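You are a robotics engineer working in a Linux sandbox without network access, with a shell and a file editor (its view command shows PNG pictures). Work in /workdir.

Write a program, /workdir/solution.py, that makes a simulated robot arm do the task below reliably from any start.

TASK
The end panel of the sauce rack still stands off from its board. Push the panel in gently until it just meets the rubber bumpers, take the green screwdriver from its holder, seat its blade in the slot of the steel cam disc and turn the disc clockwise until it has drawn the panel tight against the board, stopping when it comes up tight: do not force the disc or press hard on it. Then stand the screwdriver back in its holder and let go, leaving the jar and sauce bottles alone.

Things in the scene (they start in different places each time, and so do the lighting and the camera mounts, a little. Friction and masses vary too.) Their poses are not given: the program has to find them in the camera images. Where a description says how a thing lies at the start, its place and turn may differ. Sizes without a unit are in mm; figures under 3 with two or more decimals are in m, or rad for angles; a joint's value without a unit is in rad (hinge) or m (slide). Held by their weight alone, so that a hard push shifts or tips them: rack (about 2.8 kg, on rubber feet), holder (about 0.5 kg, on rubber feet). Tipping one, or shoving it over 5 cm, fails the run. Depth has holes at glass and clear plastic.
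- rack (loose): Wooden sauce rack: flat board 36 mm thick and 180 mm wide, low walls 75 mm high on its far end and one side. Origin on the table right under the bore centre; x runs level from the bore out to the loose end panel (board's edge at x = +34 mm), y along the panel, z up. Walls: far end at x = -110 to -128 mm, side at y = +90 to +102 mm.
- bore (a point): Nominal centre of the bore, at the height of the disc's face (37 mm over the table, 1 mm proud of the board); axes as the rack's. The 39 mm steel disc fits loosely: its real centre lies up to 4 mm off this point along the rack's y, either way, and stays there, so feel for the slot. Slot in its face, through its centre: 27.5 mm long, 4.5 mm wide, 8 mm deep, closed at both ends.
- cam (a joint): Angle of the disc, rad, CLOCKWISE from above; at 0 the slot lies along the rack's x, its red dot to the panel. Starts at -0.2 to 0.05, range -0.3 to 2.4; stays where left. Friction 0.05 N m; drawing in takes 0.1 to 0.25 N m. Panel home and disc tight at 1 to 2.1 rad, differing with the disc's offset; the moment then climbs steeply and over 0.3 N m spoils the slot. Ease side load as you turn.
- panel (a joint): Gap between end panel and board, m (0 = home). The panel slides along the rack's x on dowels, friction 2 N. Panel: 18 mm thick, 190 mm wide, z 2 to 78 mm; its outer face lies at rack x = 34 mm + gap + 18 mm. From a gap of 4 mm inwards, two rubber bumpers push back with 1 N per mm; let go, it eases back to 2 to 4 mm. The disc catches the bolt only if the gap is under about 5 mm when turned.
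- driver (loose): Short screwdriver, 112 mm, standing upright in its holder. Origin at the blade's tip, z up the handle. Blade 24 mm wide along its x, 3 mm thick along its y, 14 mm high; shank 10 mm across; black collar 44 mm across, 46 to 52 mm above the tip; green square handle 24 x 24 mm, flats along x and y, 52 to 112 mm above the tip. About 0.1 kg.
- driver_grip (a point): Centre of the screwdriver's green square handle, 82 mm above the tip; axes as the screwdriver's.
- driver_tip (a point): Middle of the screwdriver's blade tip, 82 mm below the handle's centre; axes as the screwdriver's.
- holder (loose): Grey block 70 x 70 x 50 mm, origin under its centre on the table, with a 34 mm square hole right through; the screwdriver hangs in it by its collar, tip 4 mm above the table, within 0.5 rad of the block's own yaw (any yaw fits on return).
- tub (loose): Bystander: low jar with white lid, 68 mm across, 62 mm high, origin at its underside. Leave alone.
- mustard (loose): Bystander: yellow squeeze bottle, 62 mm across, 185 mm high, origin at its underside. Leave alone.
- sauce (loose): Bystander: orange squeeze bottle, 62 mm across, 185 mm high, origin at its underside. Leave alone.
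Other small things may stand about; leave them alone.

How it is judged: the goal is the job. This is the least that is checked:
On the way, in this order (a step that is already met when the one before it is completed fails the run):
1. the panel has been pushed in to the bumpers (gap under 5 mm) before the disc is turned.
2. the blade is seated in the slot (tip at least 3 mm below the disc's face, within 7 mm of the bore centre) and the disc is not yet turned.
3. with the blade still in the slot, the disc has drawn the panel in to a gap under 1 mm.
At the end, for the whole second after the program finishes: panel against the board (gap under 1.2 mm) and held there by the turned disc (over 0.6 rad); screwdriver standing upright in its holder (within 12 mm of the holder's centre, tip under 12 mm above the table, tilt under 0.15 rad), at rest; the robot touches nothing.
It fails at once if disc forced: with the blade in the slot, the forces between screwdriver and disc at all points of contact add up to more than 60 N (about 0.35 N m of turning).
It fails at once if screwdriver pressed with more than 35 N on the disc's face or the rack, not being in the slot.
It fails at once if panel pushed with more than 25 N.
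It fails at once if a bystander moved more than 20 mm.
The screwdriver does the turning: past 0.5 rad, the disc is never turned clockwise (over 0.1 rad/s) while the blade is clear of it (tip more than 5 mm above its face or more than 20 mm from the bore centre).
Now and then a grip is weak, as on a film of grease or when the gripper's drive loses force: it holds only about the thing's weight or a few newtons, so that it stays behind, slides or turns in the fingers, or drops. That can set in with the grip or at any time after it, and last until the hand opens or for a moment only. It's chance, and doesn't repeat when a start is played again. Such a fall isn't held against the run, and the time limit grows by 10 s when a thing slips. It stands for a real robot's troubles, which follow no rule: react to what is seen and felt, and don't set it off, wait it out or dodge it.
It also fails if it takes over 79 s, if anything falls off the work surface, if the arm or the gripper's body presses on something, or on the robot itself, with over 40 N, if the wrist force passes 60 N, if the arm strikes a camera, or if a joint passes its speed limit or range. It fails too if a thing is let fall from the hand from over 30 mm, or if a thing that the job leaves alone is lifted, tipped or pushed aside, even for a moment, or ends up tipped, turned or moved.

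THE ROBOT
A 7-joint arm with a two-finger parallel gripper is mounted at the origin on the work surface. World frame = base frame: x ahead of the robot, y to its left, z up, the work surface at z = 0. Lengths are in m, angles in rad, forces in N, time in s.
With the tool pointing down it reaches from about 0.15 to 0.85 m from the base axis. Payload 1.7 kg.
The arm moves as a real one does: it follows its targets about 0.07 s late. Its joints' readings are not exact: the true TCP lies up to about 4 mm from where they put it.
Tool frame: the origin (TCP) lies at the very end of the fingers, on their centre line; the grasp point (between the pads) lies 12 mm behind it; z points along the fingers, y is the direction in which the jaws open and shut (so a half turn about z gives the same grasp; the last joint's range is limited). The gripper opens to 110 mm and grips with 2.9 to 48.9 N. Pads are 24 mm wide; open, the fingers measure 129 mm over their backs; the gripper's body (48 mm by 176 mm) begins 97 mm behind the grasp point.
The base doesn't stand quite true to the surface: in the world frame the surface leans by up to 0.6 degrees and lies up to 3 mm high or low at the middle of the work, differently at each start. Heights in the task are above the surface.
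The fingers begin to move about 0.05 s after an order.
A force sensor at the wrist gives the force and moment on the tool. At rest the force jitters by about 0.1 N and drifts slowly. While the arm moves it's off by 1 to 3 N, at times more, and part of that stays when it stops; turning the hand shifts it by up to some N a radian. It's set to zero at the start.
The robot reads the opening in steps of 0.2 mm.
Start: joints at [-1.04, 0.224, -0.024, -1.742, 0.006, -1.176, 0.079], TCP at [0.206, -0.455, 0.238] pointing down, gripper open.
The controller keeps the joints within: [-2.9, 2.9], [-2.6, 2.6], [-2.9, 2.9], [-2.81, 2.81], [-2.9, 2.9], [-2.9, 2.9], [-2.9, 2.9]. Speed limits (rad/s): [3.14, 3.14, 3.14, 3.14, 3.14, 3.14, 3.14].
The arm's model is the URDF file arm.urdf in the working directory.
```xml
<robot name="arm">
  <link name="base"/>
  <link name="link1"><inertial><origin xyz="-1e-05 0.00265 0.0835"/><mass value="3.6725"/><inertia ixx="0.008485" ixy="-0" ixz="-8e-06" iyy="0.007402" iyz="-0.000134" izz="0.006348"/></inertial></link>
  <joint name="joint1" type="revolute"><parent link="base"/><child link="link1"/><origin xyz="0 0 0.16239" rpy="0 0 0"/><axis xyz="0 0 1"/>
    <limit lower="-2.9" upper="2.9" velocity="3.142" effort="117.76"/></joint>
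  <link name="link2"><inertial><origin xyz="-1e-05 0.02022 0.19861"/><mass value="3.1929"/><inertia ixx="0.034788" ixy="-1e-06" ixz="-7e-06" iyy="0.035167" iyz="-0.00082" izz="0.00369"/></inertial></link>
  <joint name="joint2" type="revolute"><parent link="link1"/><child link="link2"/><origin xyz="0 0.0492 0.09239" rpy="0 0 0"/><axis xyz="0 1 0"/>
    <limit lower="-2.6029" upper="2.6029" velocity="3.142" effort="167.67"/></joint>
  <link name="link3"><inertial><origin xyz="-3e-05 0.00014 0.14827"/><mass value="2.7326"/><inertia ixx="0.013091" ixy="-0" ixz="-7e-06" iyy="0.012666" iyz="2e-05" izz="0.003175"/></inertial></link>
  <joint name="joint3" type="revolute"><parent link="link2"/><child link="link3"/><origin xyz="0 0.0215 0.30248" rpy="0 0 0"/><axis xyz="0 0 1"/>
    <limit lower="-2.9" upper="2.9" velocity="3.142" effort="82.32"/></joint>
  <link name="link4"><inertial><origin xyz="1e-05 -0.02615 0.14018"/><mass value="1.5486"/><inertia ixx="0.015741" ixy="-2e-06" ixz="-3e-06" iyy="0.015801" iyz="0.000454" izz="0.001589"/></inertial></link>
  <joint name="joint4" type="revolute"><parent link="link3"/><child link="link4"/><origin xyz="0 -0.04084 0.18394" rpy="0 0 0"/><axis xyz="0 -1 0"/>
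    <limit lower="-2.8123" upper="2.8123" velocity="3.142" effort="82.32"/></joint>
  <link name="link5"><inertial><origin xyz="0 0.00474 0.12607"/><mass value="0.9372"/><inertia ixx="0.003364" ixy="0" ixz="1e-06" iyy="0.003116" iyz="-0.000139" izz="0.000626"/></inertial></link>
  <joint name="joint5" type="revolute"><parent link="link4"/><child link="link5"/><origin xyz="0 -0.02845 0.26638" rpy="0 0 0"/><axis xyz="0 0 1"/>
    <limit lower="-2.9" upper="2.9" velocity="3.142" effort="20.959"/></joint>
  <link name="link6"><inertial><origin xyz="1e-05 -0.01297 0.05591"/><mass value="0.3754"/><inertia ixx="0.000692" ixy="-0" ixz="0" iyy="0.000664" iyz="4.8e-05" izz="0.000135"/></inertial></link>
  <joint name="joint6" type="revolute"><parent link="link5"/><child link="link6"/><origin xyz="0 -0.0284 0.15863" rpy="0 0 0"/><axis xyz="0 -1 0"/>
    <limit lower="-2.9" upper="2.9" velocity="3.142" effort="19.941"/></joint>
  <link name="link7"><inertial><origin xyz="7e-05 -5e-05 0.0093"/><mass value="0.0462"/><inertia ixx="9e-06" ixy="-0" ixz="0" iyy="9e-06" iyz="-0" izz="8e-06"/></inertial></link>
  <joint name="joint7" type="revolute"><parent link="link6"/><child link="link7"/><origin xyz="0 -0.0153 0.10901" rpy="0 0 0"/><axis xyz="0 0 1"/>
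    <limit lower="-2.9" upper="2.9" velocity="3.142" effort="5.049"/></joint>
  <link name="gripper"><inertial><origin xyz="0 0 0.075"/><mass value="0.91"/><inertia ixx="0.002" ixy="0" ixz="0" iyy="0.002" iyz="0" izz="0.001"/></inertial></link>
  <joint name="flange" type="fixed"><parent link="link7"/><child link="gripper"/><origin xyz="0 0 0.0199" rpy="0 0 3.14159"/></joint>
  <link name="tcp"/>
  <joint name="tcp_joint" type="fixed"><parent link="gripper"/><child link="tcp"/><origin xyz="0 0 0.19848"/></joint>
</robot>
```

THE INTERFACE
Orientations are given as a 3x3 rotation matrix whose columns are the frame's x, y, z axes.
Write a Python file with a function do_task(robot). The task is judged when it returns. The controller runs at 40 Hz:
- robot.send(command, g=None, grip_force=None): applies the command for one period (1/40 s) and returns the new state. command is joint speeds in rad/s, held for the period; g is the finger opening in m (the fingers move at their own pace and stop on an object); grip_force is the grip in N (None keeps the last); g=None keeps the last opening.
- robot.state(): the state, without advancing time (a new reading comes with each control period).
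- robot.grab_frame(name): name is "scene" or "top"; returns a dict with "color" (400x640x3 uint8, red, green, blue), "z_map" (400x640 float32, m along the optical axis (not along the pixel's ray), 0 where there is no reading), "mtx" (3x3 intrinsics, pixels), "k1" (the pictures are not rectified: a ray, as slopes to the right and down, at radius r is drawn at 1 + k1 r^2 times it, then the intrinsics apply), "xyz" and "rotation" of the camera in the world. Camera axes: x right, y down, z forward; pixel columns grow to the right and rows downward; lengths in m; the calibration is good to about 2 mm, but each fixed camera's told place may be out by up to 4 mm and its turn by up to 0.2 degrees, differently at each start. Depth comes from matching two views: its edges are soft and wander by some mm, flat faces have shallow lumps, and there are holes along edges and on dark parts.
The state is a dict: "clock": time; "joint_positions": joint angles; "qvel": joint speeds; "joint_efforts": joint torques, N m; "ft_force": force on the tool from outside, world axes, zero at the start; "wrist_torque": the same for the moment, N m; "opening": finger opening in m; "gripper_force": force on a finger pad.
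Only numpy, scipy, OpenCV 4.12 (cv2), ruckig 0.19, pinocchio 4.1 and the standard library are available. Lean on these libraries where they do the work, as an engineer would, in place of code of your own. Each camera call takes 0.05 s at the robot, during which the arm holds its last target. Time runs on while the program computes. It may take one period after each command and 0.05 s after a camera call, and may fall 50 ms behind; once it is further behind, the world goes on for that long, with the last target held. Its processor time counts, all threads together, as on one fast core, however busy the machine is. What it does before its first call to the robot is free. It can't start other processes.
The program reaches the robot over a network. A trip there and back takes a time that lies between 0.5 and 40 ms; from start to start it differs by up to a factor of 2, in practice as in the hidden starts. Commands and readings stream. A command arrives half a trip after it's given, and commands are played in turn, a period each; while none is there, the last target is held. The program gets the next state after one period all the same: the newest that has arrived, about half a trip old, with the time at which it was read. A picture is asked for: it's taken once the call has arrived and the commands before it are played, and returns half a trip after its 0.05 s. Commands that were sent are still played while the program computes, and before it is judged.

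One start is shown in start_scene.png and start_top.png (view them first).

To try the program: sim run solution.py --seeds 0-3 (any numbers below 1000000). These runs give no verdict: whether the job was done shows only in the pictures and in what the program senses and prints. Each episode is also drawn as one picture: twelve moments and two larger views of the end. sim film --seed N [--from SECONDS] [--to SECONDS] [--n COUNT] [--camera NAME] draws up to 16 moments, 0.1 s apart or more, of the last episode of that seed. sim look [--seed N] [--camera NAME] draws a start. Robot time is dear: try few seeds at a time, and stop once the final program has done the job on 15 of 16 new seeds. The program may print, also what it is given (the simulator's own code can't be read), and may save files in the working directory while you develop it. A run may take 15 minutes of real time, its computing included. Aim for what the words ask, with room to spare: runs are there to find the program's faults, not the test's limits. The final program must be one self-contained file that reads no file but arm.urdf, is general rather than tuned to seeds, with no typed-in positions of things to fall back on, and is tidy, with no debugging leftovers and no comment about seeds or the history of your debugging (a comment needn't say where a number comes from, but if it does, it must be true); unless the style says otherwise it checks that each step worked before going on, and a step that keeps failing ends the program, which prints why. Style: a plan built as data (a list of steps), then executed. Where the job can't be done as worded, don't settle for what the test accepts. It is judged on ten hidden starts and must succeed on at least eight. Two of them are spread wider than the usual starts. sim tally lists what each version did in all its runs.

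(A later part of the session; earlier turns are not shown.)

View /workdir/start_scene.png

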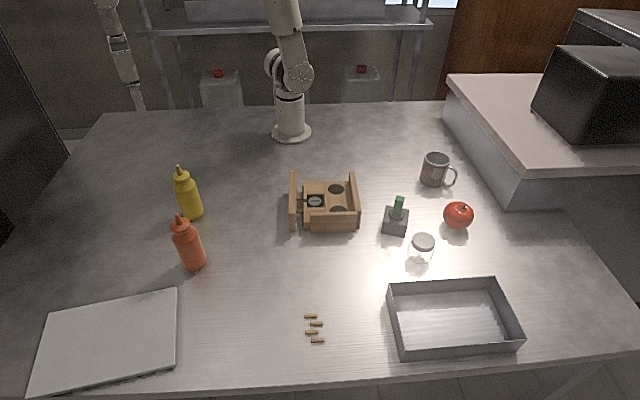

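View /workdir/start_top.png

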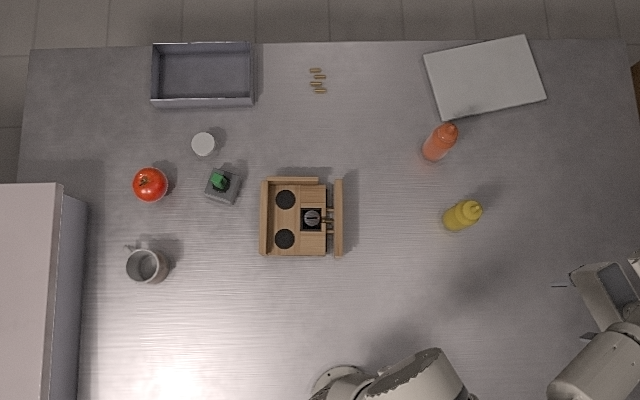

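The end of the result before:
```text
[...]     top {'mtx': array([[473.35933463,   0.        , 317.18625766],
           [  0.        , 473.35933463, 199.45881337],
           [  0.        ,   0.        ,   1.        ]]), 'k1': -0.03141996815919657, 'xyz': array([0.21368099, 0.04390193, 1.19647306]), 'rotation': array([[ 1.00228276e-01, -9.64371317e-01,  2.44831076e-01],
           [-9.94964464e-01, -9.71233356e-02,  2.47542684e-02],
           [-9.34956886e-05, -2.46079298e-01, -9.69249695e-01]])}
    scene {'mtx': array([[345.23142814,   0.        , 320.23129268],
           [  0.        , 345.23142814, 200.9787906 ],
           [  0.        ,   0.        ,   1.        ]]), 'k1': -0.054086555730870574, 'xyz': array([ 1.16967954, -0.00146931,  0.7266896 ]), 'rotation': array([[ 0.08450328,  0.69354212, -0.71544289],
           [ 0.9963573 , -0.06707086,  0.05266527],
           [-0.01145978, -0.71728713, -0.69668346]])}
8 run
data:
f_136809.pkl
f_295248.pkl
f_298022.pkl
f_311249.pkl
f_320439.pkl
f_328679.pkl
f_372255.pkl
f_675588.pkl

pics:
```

```bash
cd /workdir; cat > v.py <<'E'
import pickle,glob,cv2,numpy as np
fs=sorted(glob.glob('data/f_*.pkl'))
T=[pickle.load(open(f,'rb'))[1] for f in fs]
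for n in ('top','scene'):
    im=[t[n][0]['color'][...,::-1] for t in T[:8]]
    cv2.imwrite(f'pics/all_{n}.png',np.vstack([np.hstack(im[i:i+2]) for i in range(0,8,2)]))
E
python3 v.py; ls -R . | head -40; python3 -c "import matplotlib"
```

View /workdir/pics/all_top.png

View /workdir/pics/all_scene.png

```text
.:
arm.urdf
cap.py
data
pics
start_scene.png
start_top.png
v.py

./data:
f_136809.pkl
f_295248.pkl
f_298022.pkl
f_311249.pkl
f_320439.pkl
f_328679.pkl
f_372255.pkl
f_675588.pkl

./pics:
all_scene.png
all_top.png
Traceback (most recent call last):
  File "<string>", line 1, in <module>
    import matplotlib
ModuleNotFoundError: No module named 'matplotlib'
```

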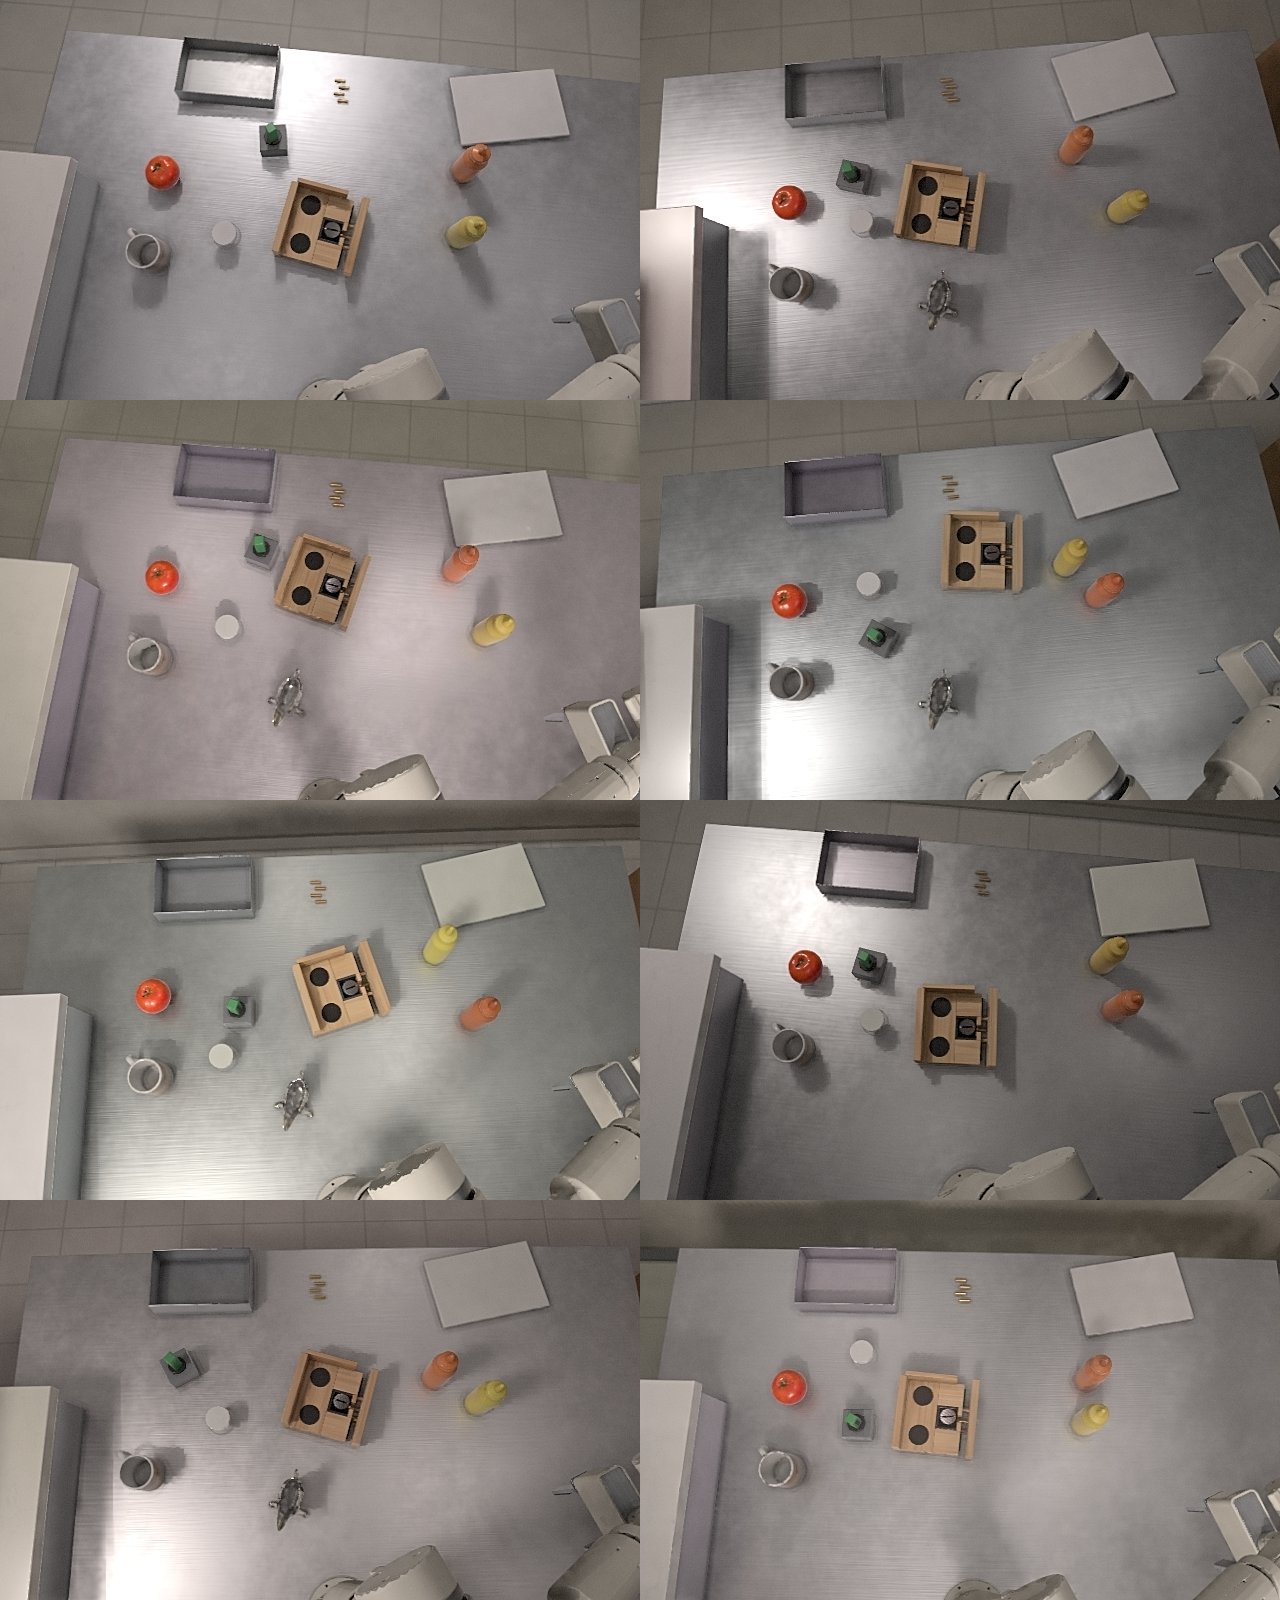

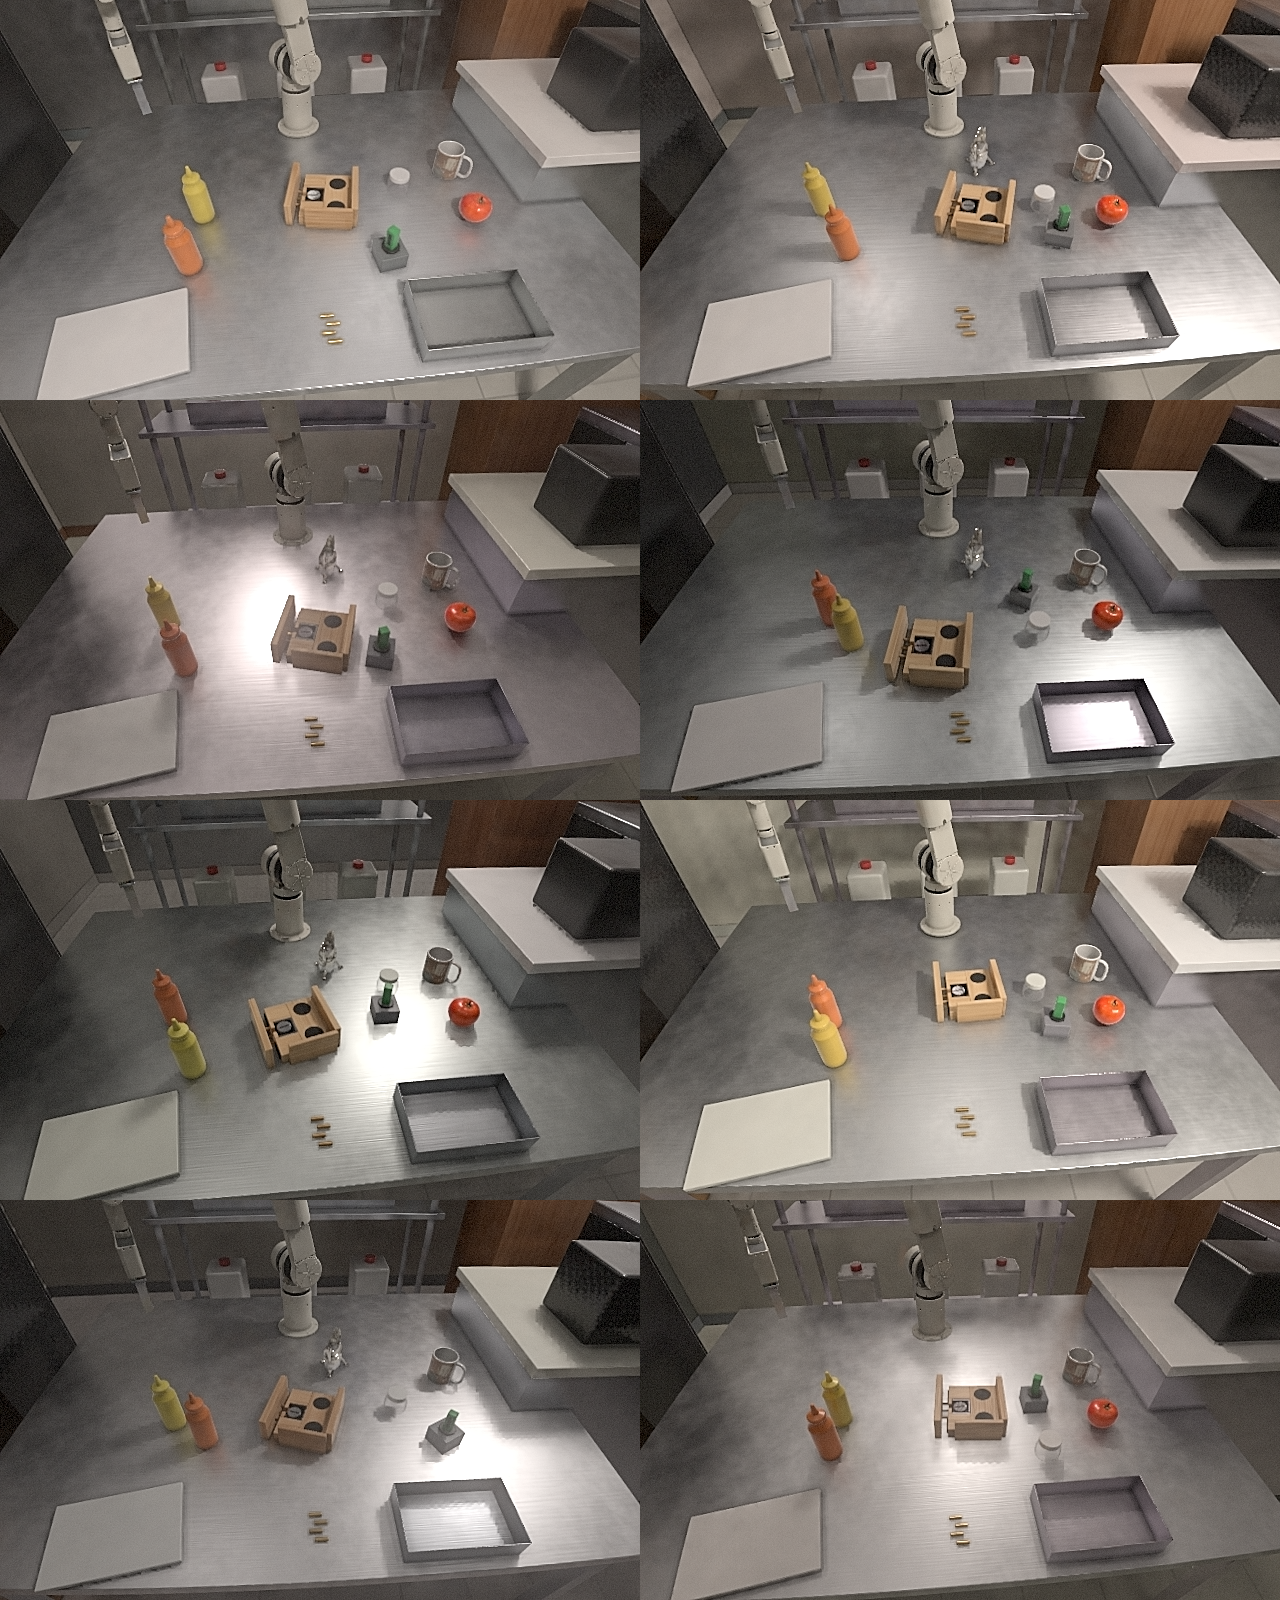

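```bash
cd /workdir; cat > u.py <<'E'
import pickle,glob,cv2,numpy as np
fs=sorted(glob.glob('data/f_*.pkl'))
T=[pickle.load(open(f,'rb'))[1] for f in fs]
def proj(f,P):
    c=(P-f['xyz'])@f['rotation']; s=c[...,:2]/c[...,2:]
    s=s*(1+f['k1']*(s**2).sum(-1,keepdims=True))
    K=f['mtx']; return s*[K[0,0],K[1,1]]+K[:2,2]
def cloud(f,z=None):
    K=f['mtx'];v,u=np.mgrid[:400,:640]
    d=np.stack([(u-K[0,2])/K[0,0],(v-K[1,2])/K[1,1]],-1);s=d.copy()
    for i in range(6): s=d/(1+f['k1']*(s**2).sum(-1,keepdims=True))
    z=f['z_map'] if z is None else z
    return (np.dstack([s,np.ones((400,640))])*z[...,None])@f['rotation'].T+f['xyz']
E
cat > v.py <<'E'
from u import *
rows=[];rows2=[]
for t in T[:8]:
    row=[];row2=[]
    for n in ('top','scene'):
        f=t[n][0]; col=np.mean([g['color'] for g in t[n]],0).astype(np.uint8)
        P=cloud(f); hsv=cv2.cvtColor(col,cv2.COLOR_RGB2HSV)
        if n=='top':
            w=(hsv[...,0]>8)&(hsv[...,0]<22)&(hsv[...,1]>70)&(P[...,2]>.025)&(P[...,2]<.09)&(abs(P[...,1])<.2)&(f['z_map']>0)
            c=np.median(P[w],0)
            g=(hsv[...,0]>50)&(hsv[...,0]<90)&(hsv[...,1]>90)&(f['z_map']>0); cg=np.median(P[g],0)
            print(c,cg, np.std([x['z_map'] for x in t[n]],0)[w].mean(), np.std([x['color'] for x in t[n]],0)[w].mean())
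        h=cv2.applyColorMap(np.clip((P[...,2]+.01)/.13*255,0,255).astype(np.uint8),cv2.COLORMAP_TURBO);h[f['z_map']==0]=0
        for cc,r,R in((c,55,row),(cg-[0,0,.03],25,row2)):
            u,v=proj(f,cc).astype(int)
            for im in (col[...,::-1],h):
                R.append(cv2.resize(im[v-r:v+r,u-r:u+r],(440,440),interpolation=cv2.INTER_CUBIC if im is not h else cv2.INTER_NEAREST))
    rows.append(np.hstack(row));rows2.append(np.hstack(row2))
cv2.imwrite('pics/a.png',np.vstack(rows[:4]));cv2.imwrite('pics/b.png',np.vstack(rows2[:4]))
E
python3 v.py
```

View /workdir/pics/a.png

View /workdir/pics/b.png

```text
[0.44438322 0.06612003 0.03998808] [0.64580359 0.19863012 0.11286779] 0.017378228 1.6054625057649148
[0.51082727 0.10406384 0.04137326] [0.58786286 0.30677662 0.11694841] 0.02149729 1.765336770306837
[0.5710451  0.07046049 0.03552167] [0.62373176 0.22371148 0.10848493] 0.019240145 1.516987161860275
[ 0.63104047 -0.01187117  0.03326828] [0.42067582 0.2550697  0.11392707] 0.011728587 1.5740444452724898
[0.53617951 0.011572   0.03716208] [0.48651479 0.26306861 0.11353159] 0.014981498 1.2375380171806893
[0.42445197 0.08436362 0.03827465] [0.55123119 0.30370407 0.10995423] 0.017722137 1.9023856969057669
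[0.51902531 0.02525947 0.04289703] [0.59669839 0.39260126 0.09744621] 0.018705742 1.65514225814482
[0.47939601 0.11188455 0.04078836] [0.44453542 0.29385179 0.12028681] 0.011394236 1.2656754940465513
```

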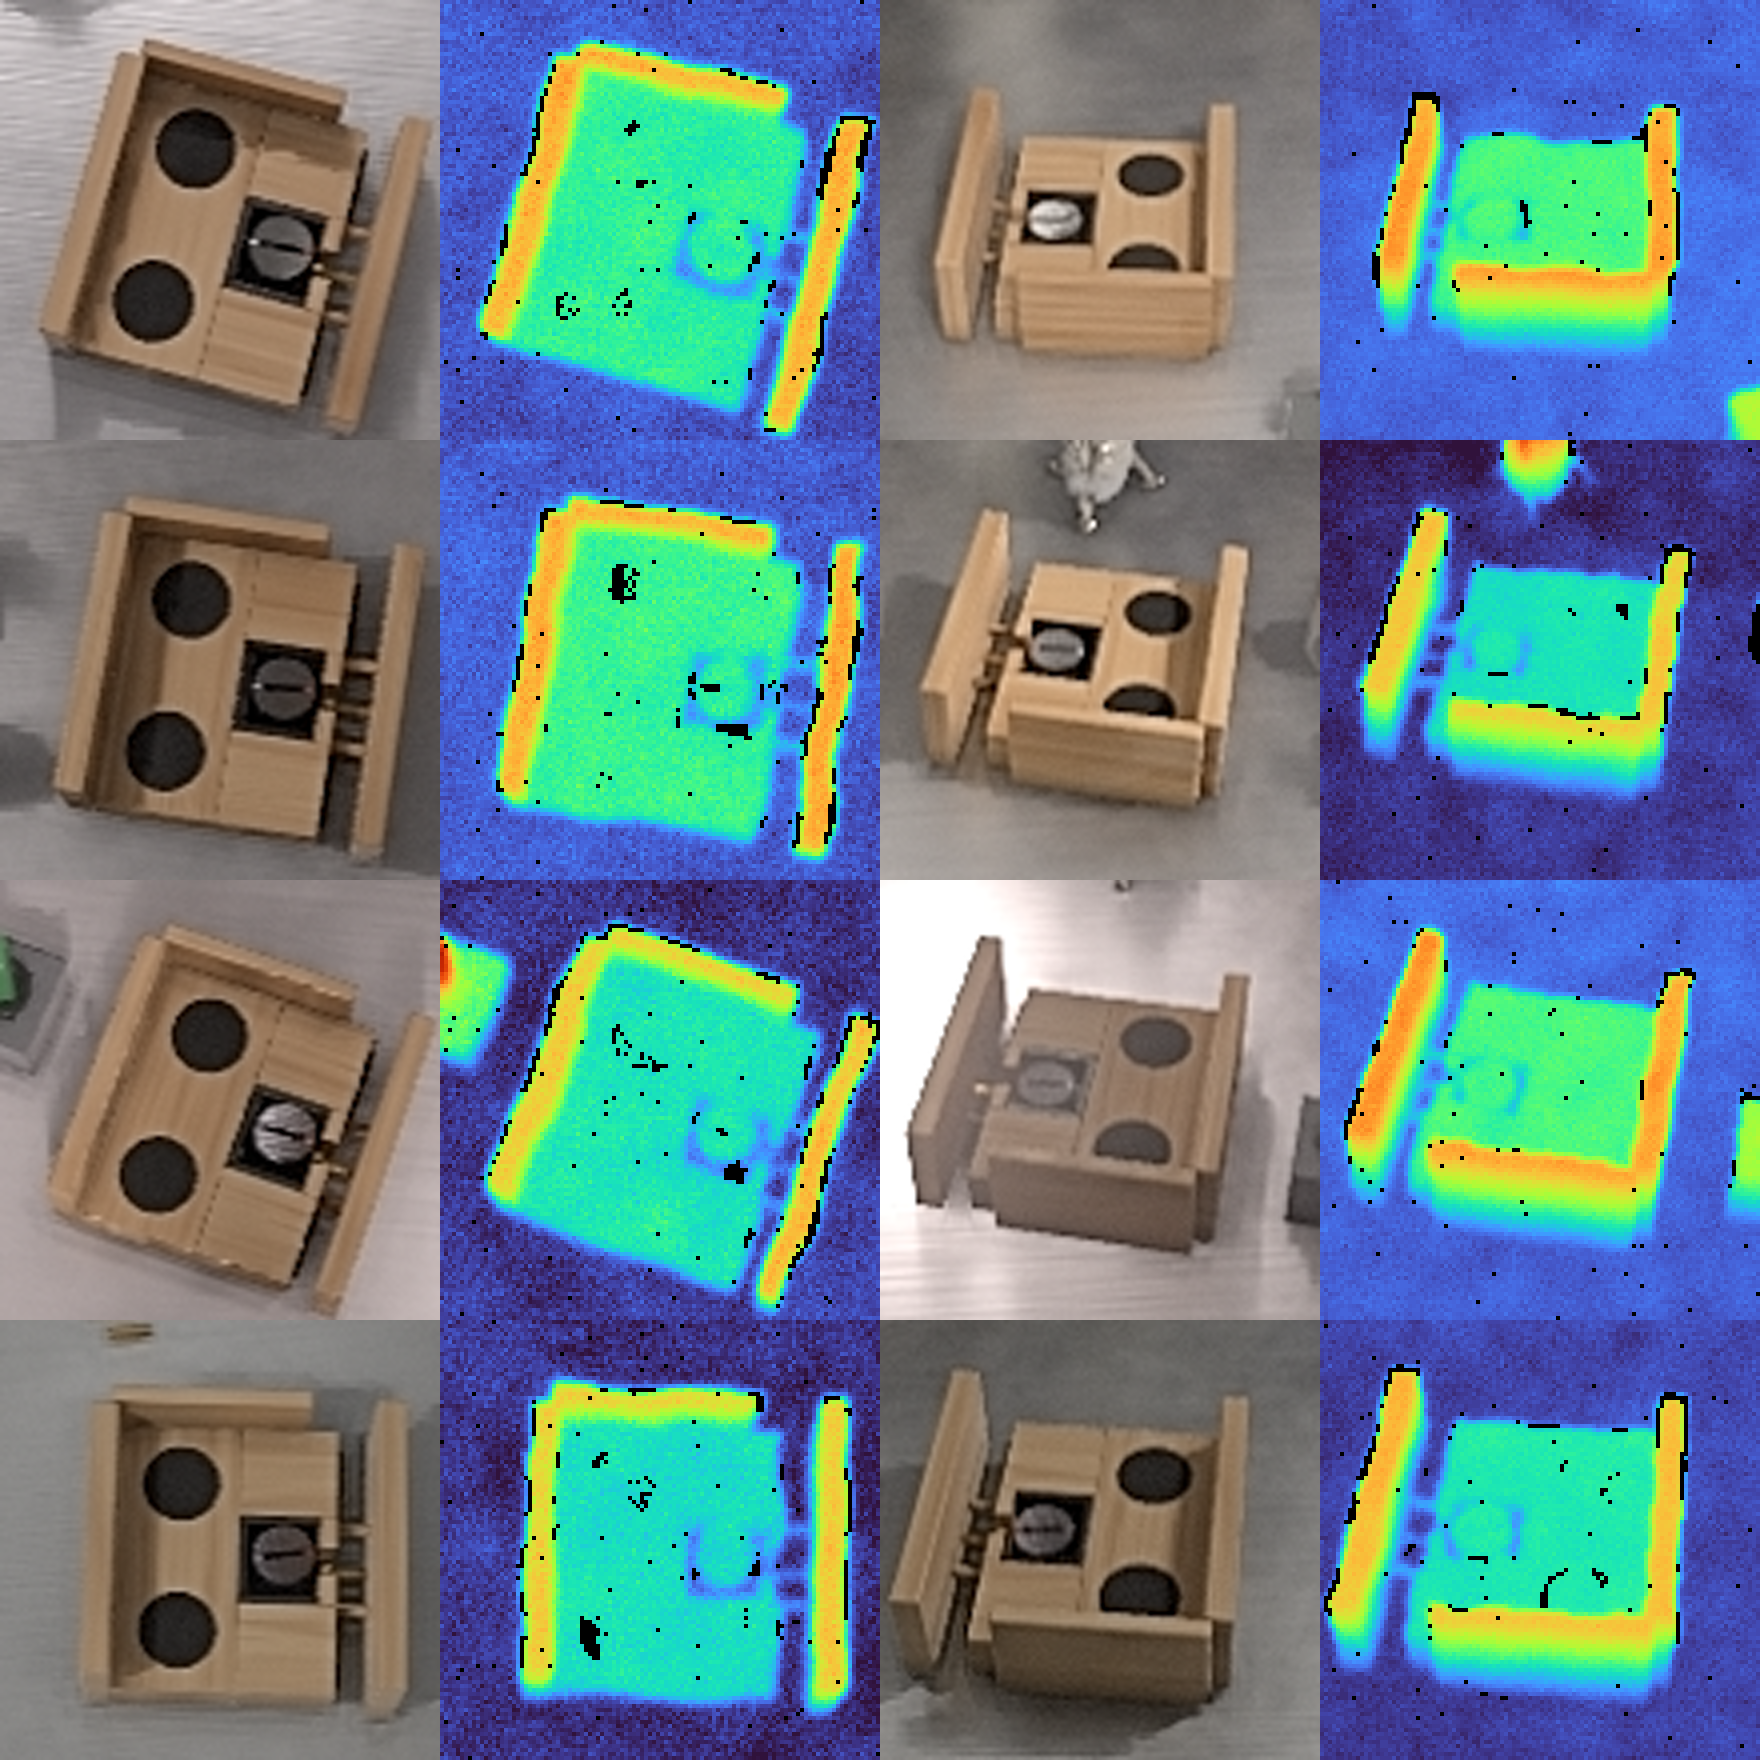

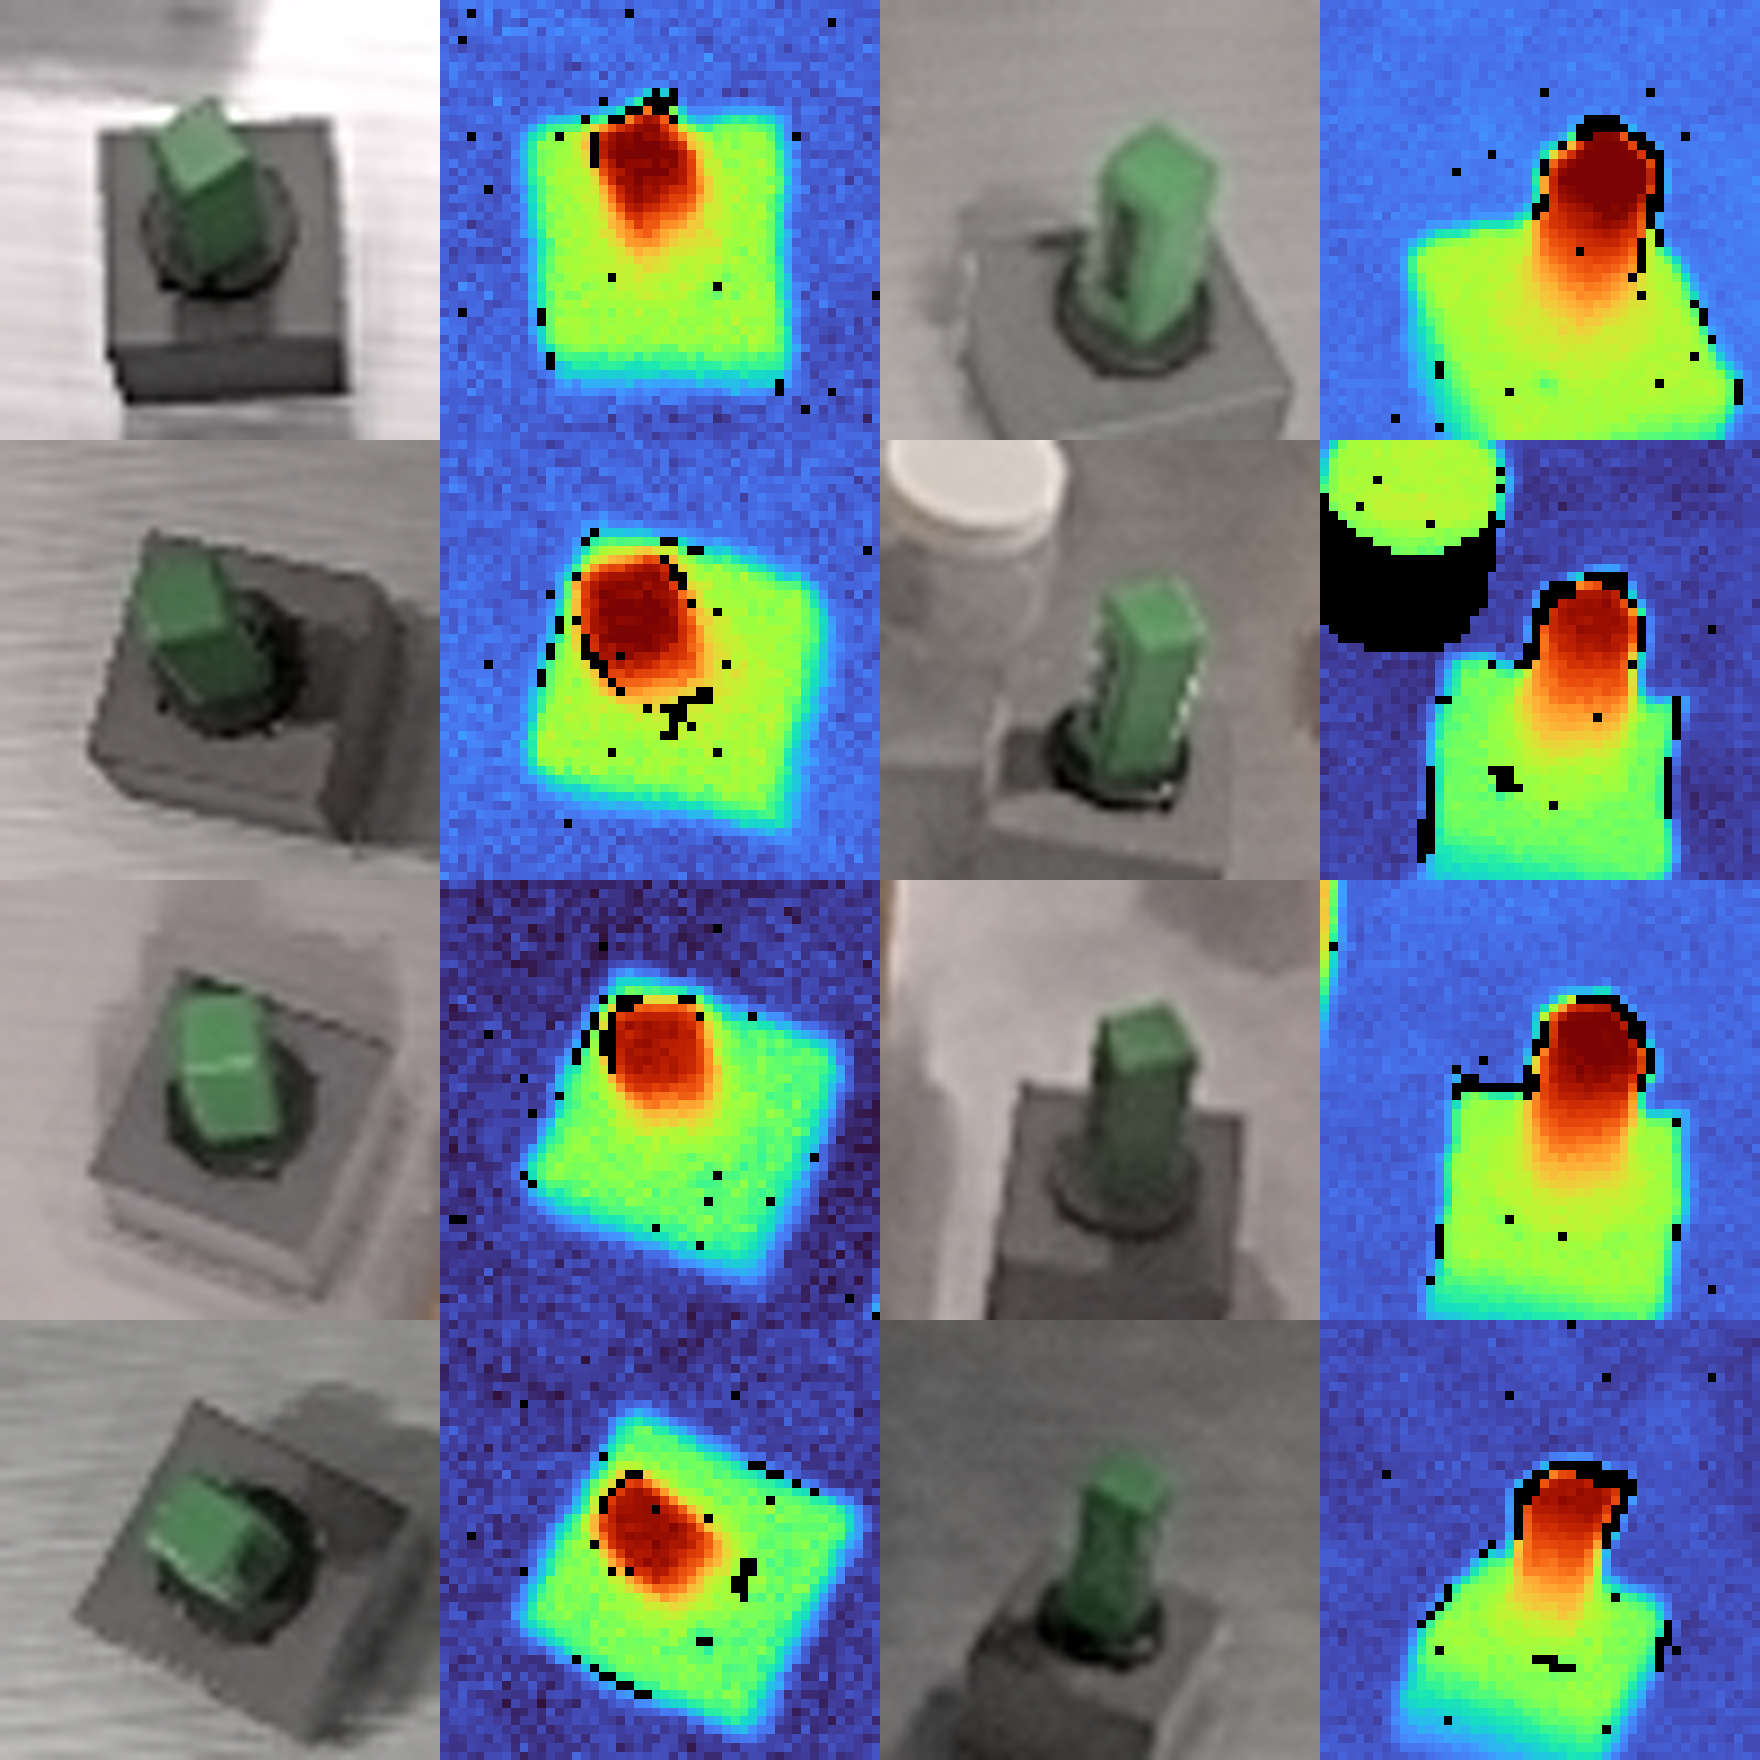

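```bash
cd /workdir; cat > v.py <<'E'
from u import *
import time
def table(P,ok):
    m=ok&(P[...,0]>.25)&(P[...,0]<.8)&(abs(P[...,1])<.45)&(abs(P[...,2])<.02)
    Q=P[m][::5];A=np.c_[Q[:,:2],np.ones(len(Q))];k=np.ones(len(Q),bool)
    for i in range(4):
        c=np.linalg.lstsq(A[k],Q[k,2],rcond=None)[0];k=abs(A@c-Q[:,2])<.004
    return c
def rot(a): return np.array([[np.cos(a),-np.sin(a)],[np.sin(a),np.cos(a)]])
from scipy.optimize import minimize
from scipy.ndimage import map_coordinates
out=[];out2=[]
for t in T[:8]:
    f=t['top'][0];P=cloud(f);ok=f['z_map']>0;c=table(P,ok);g=t['scene'][0];print(c.round(4),table(cloud(g),g['z_map']>0).round(4))
    H=P[...,2]-P[...,:2]@c[:2]-c[2]
    col=np.mean([g['color'] for g in t['top']],0).astype(np.uint8);hsv=cv2.cvtColor(col,cv2.COLOR_RGB2HSV)
    w=(hsv[...,0]>8)&(hsv[...,0]<22)&(hsv[...,1]>70)&(H>.025)&(H<.09)&(abs(P[...,1])<.25)&ok
    ce=np.median(P[w],0)
    d=(cv2.blur(col.astype(np.float32).sum(-1),(3,3))<190)&(np.linalg.norm(P[...,:2]-ce[:2],axis=-1)<.1)
    d=((col[...,0].astype(int)-col[...,2])<14)&(np.linalg.norm(P[...,:2]-ce[:2],axis=-1)<.13)
    d=cv2.morphologyEx(d.astype(np.uint8),cv2.MORPH_OPEN,np.ones((9,9)))
    n,l,st,cen=cv2.connectedComponentsWithStats(d)
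    L=[]
    for i in range(1,n):
        m=(l==i)&ok
        if np.median(H[m])>.015 : 
            Q=P[m];Q=f['xyz']+(Q-f['xyz'])*((.036-f['xyz'][2])/(Q[:,2:]-f['xyz'][2]));L.append((st[i,4],Q.mean(0)[:2]))
    L=sorted(L,key=lambda a:a[1][1])
    print([(a,b.round(3)) for a,b in L])
    if len(L)!=3: continue
    o=L[0][1];x=o-(L[1][1]+L[2][1])/2;yaw=np.arctan2(x[1],x[0])
    for n in('top','scene'):
      col=np.mean([g['color'] for g in t[n]],0).astype(np.uint8)
      for O,(x0,x1,y0,y1,r) in((out,(-.14,.1,-.12,.12,.0005)),(out2,(-.04,.04,-.04,.04,.0002))):
        X,Y=np.meshgrid(np.arange(x0,x1-1e-6,r),np.arange(y1,y0+1e-6,-r))
        W=np.dstack([np.dstack([X,Y])@rot(yaw).T+o,0*X+.036]);uv=proj(t[n][0],W).astype(np.float32)
        O.append(cv2.remap(col,uv[...,0],uv[...,1],cv2.INTER_CUBIC)[...,::-1])
for O,nm in((out,'a'),(out2,'b')):
    while len(O)%4:O.append(O[0]*0)
    cv2.imwrite(f'pics/{nm}.png',np.vstack([np.hstack(O[i:i+4]) for i in range(0,len(O),4)]))
E
python3 v.py
```

View /workdir/pics/a.png

View /workdir/pics/b.png

```text
[ 0.0076  0.007  -0.0019] [0.0031 0.0089 0.004 ]
[(np.int32(160), array([0.439, 0.037])), (np.int32(118), array([0.487, 0.088])), (np.int32(81), array([0.4  , 0.106]))]
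[0.0046 0.0063 0.0006] [ 0.0033  0.011  -0.007 ]
[(np.int32(185), array([0.462, 0.149]))]
[-0.0058 -0.0024  0.0006] [-0.0075 -0.0003  0.0091]
[(np.int32(81), array([0.542, 0.045])), (np.int32(90), array([0.618, 0.084])), (np.int32(139), array([0.52 , 0.109]))]
[ 0.0011  0.009  -0.0051] [-0.002   0.0087 -0.0002]
[(np.int32(110), array([ 0.625, -0.04 ])), (np.int32(81), array([0.573, 0.019])), (np.int32(99), array([0.671, 0.021]))]
[-0.0087  0.0025  0.0041] [-0.0076  0.0023 -0.0003]
[(np.int32(100), array([ 0.53, -0.02])), (np.int32(140), array([0.474, 0.029]))]
[ 0.0104  0.0007 -0.0047] [ 0.0112  0.0025 -0.0112]
[(np.int32(269), array([0.418, 0.05 ])), (np.int32(137), array([0.367, 0.107])), (np.int32(216), array([0.467, 0.118]))]
[0.0012 0.0064 0.0044] [-0.0023  0.0088  0.0084]
[(np.int32(130), array([0.496, 0.001])), (np.int32(135), array([0.567, 0.044]))]
[-0.0057 -0.0016  0.0058] [-0.0056  0.0019  0.0082]
[(np.int32(99), array([0.523, 0.136]))]
```

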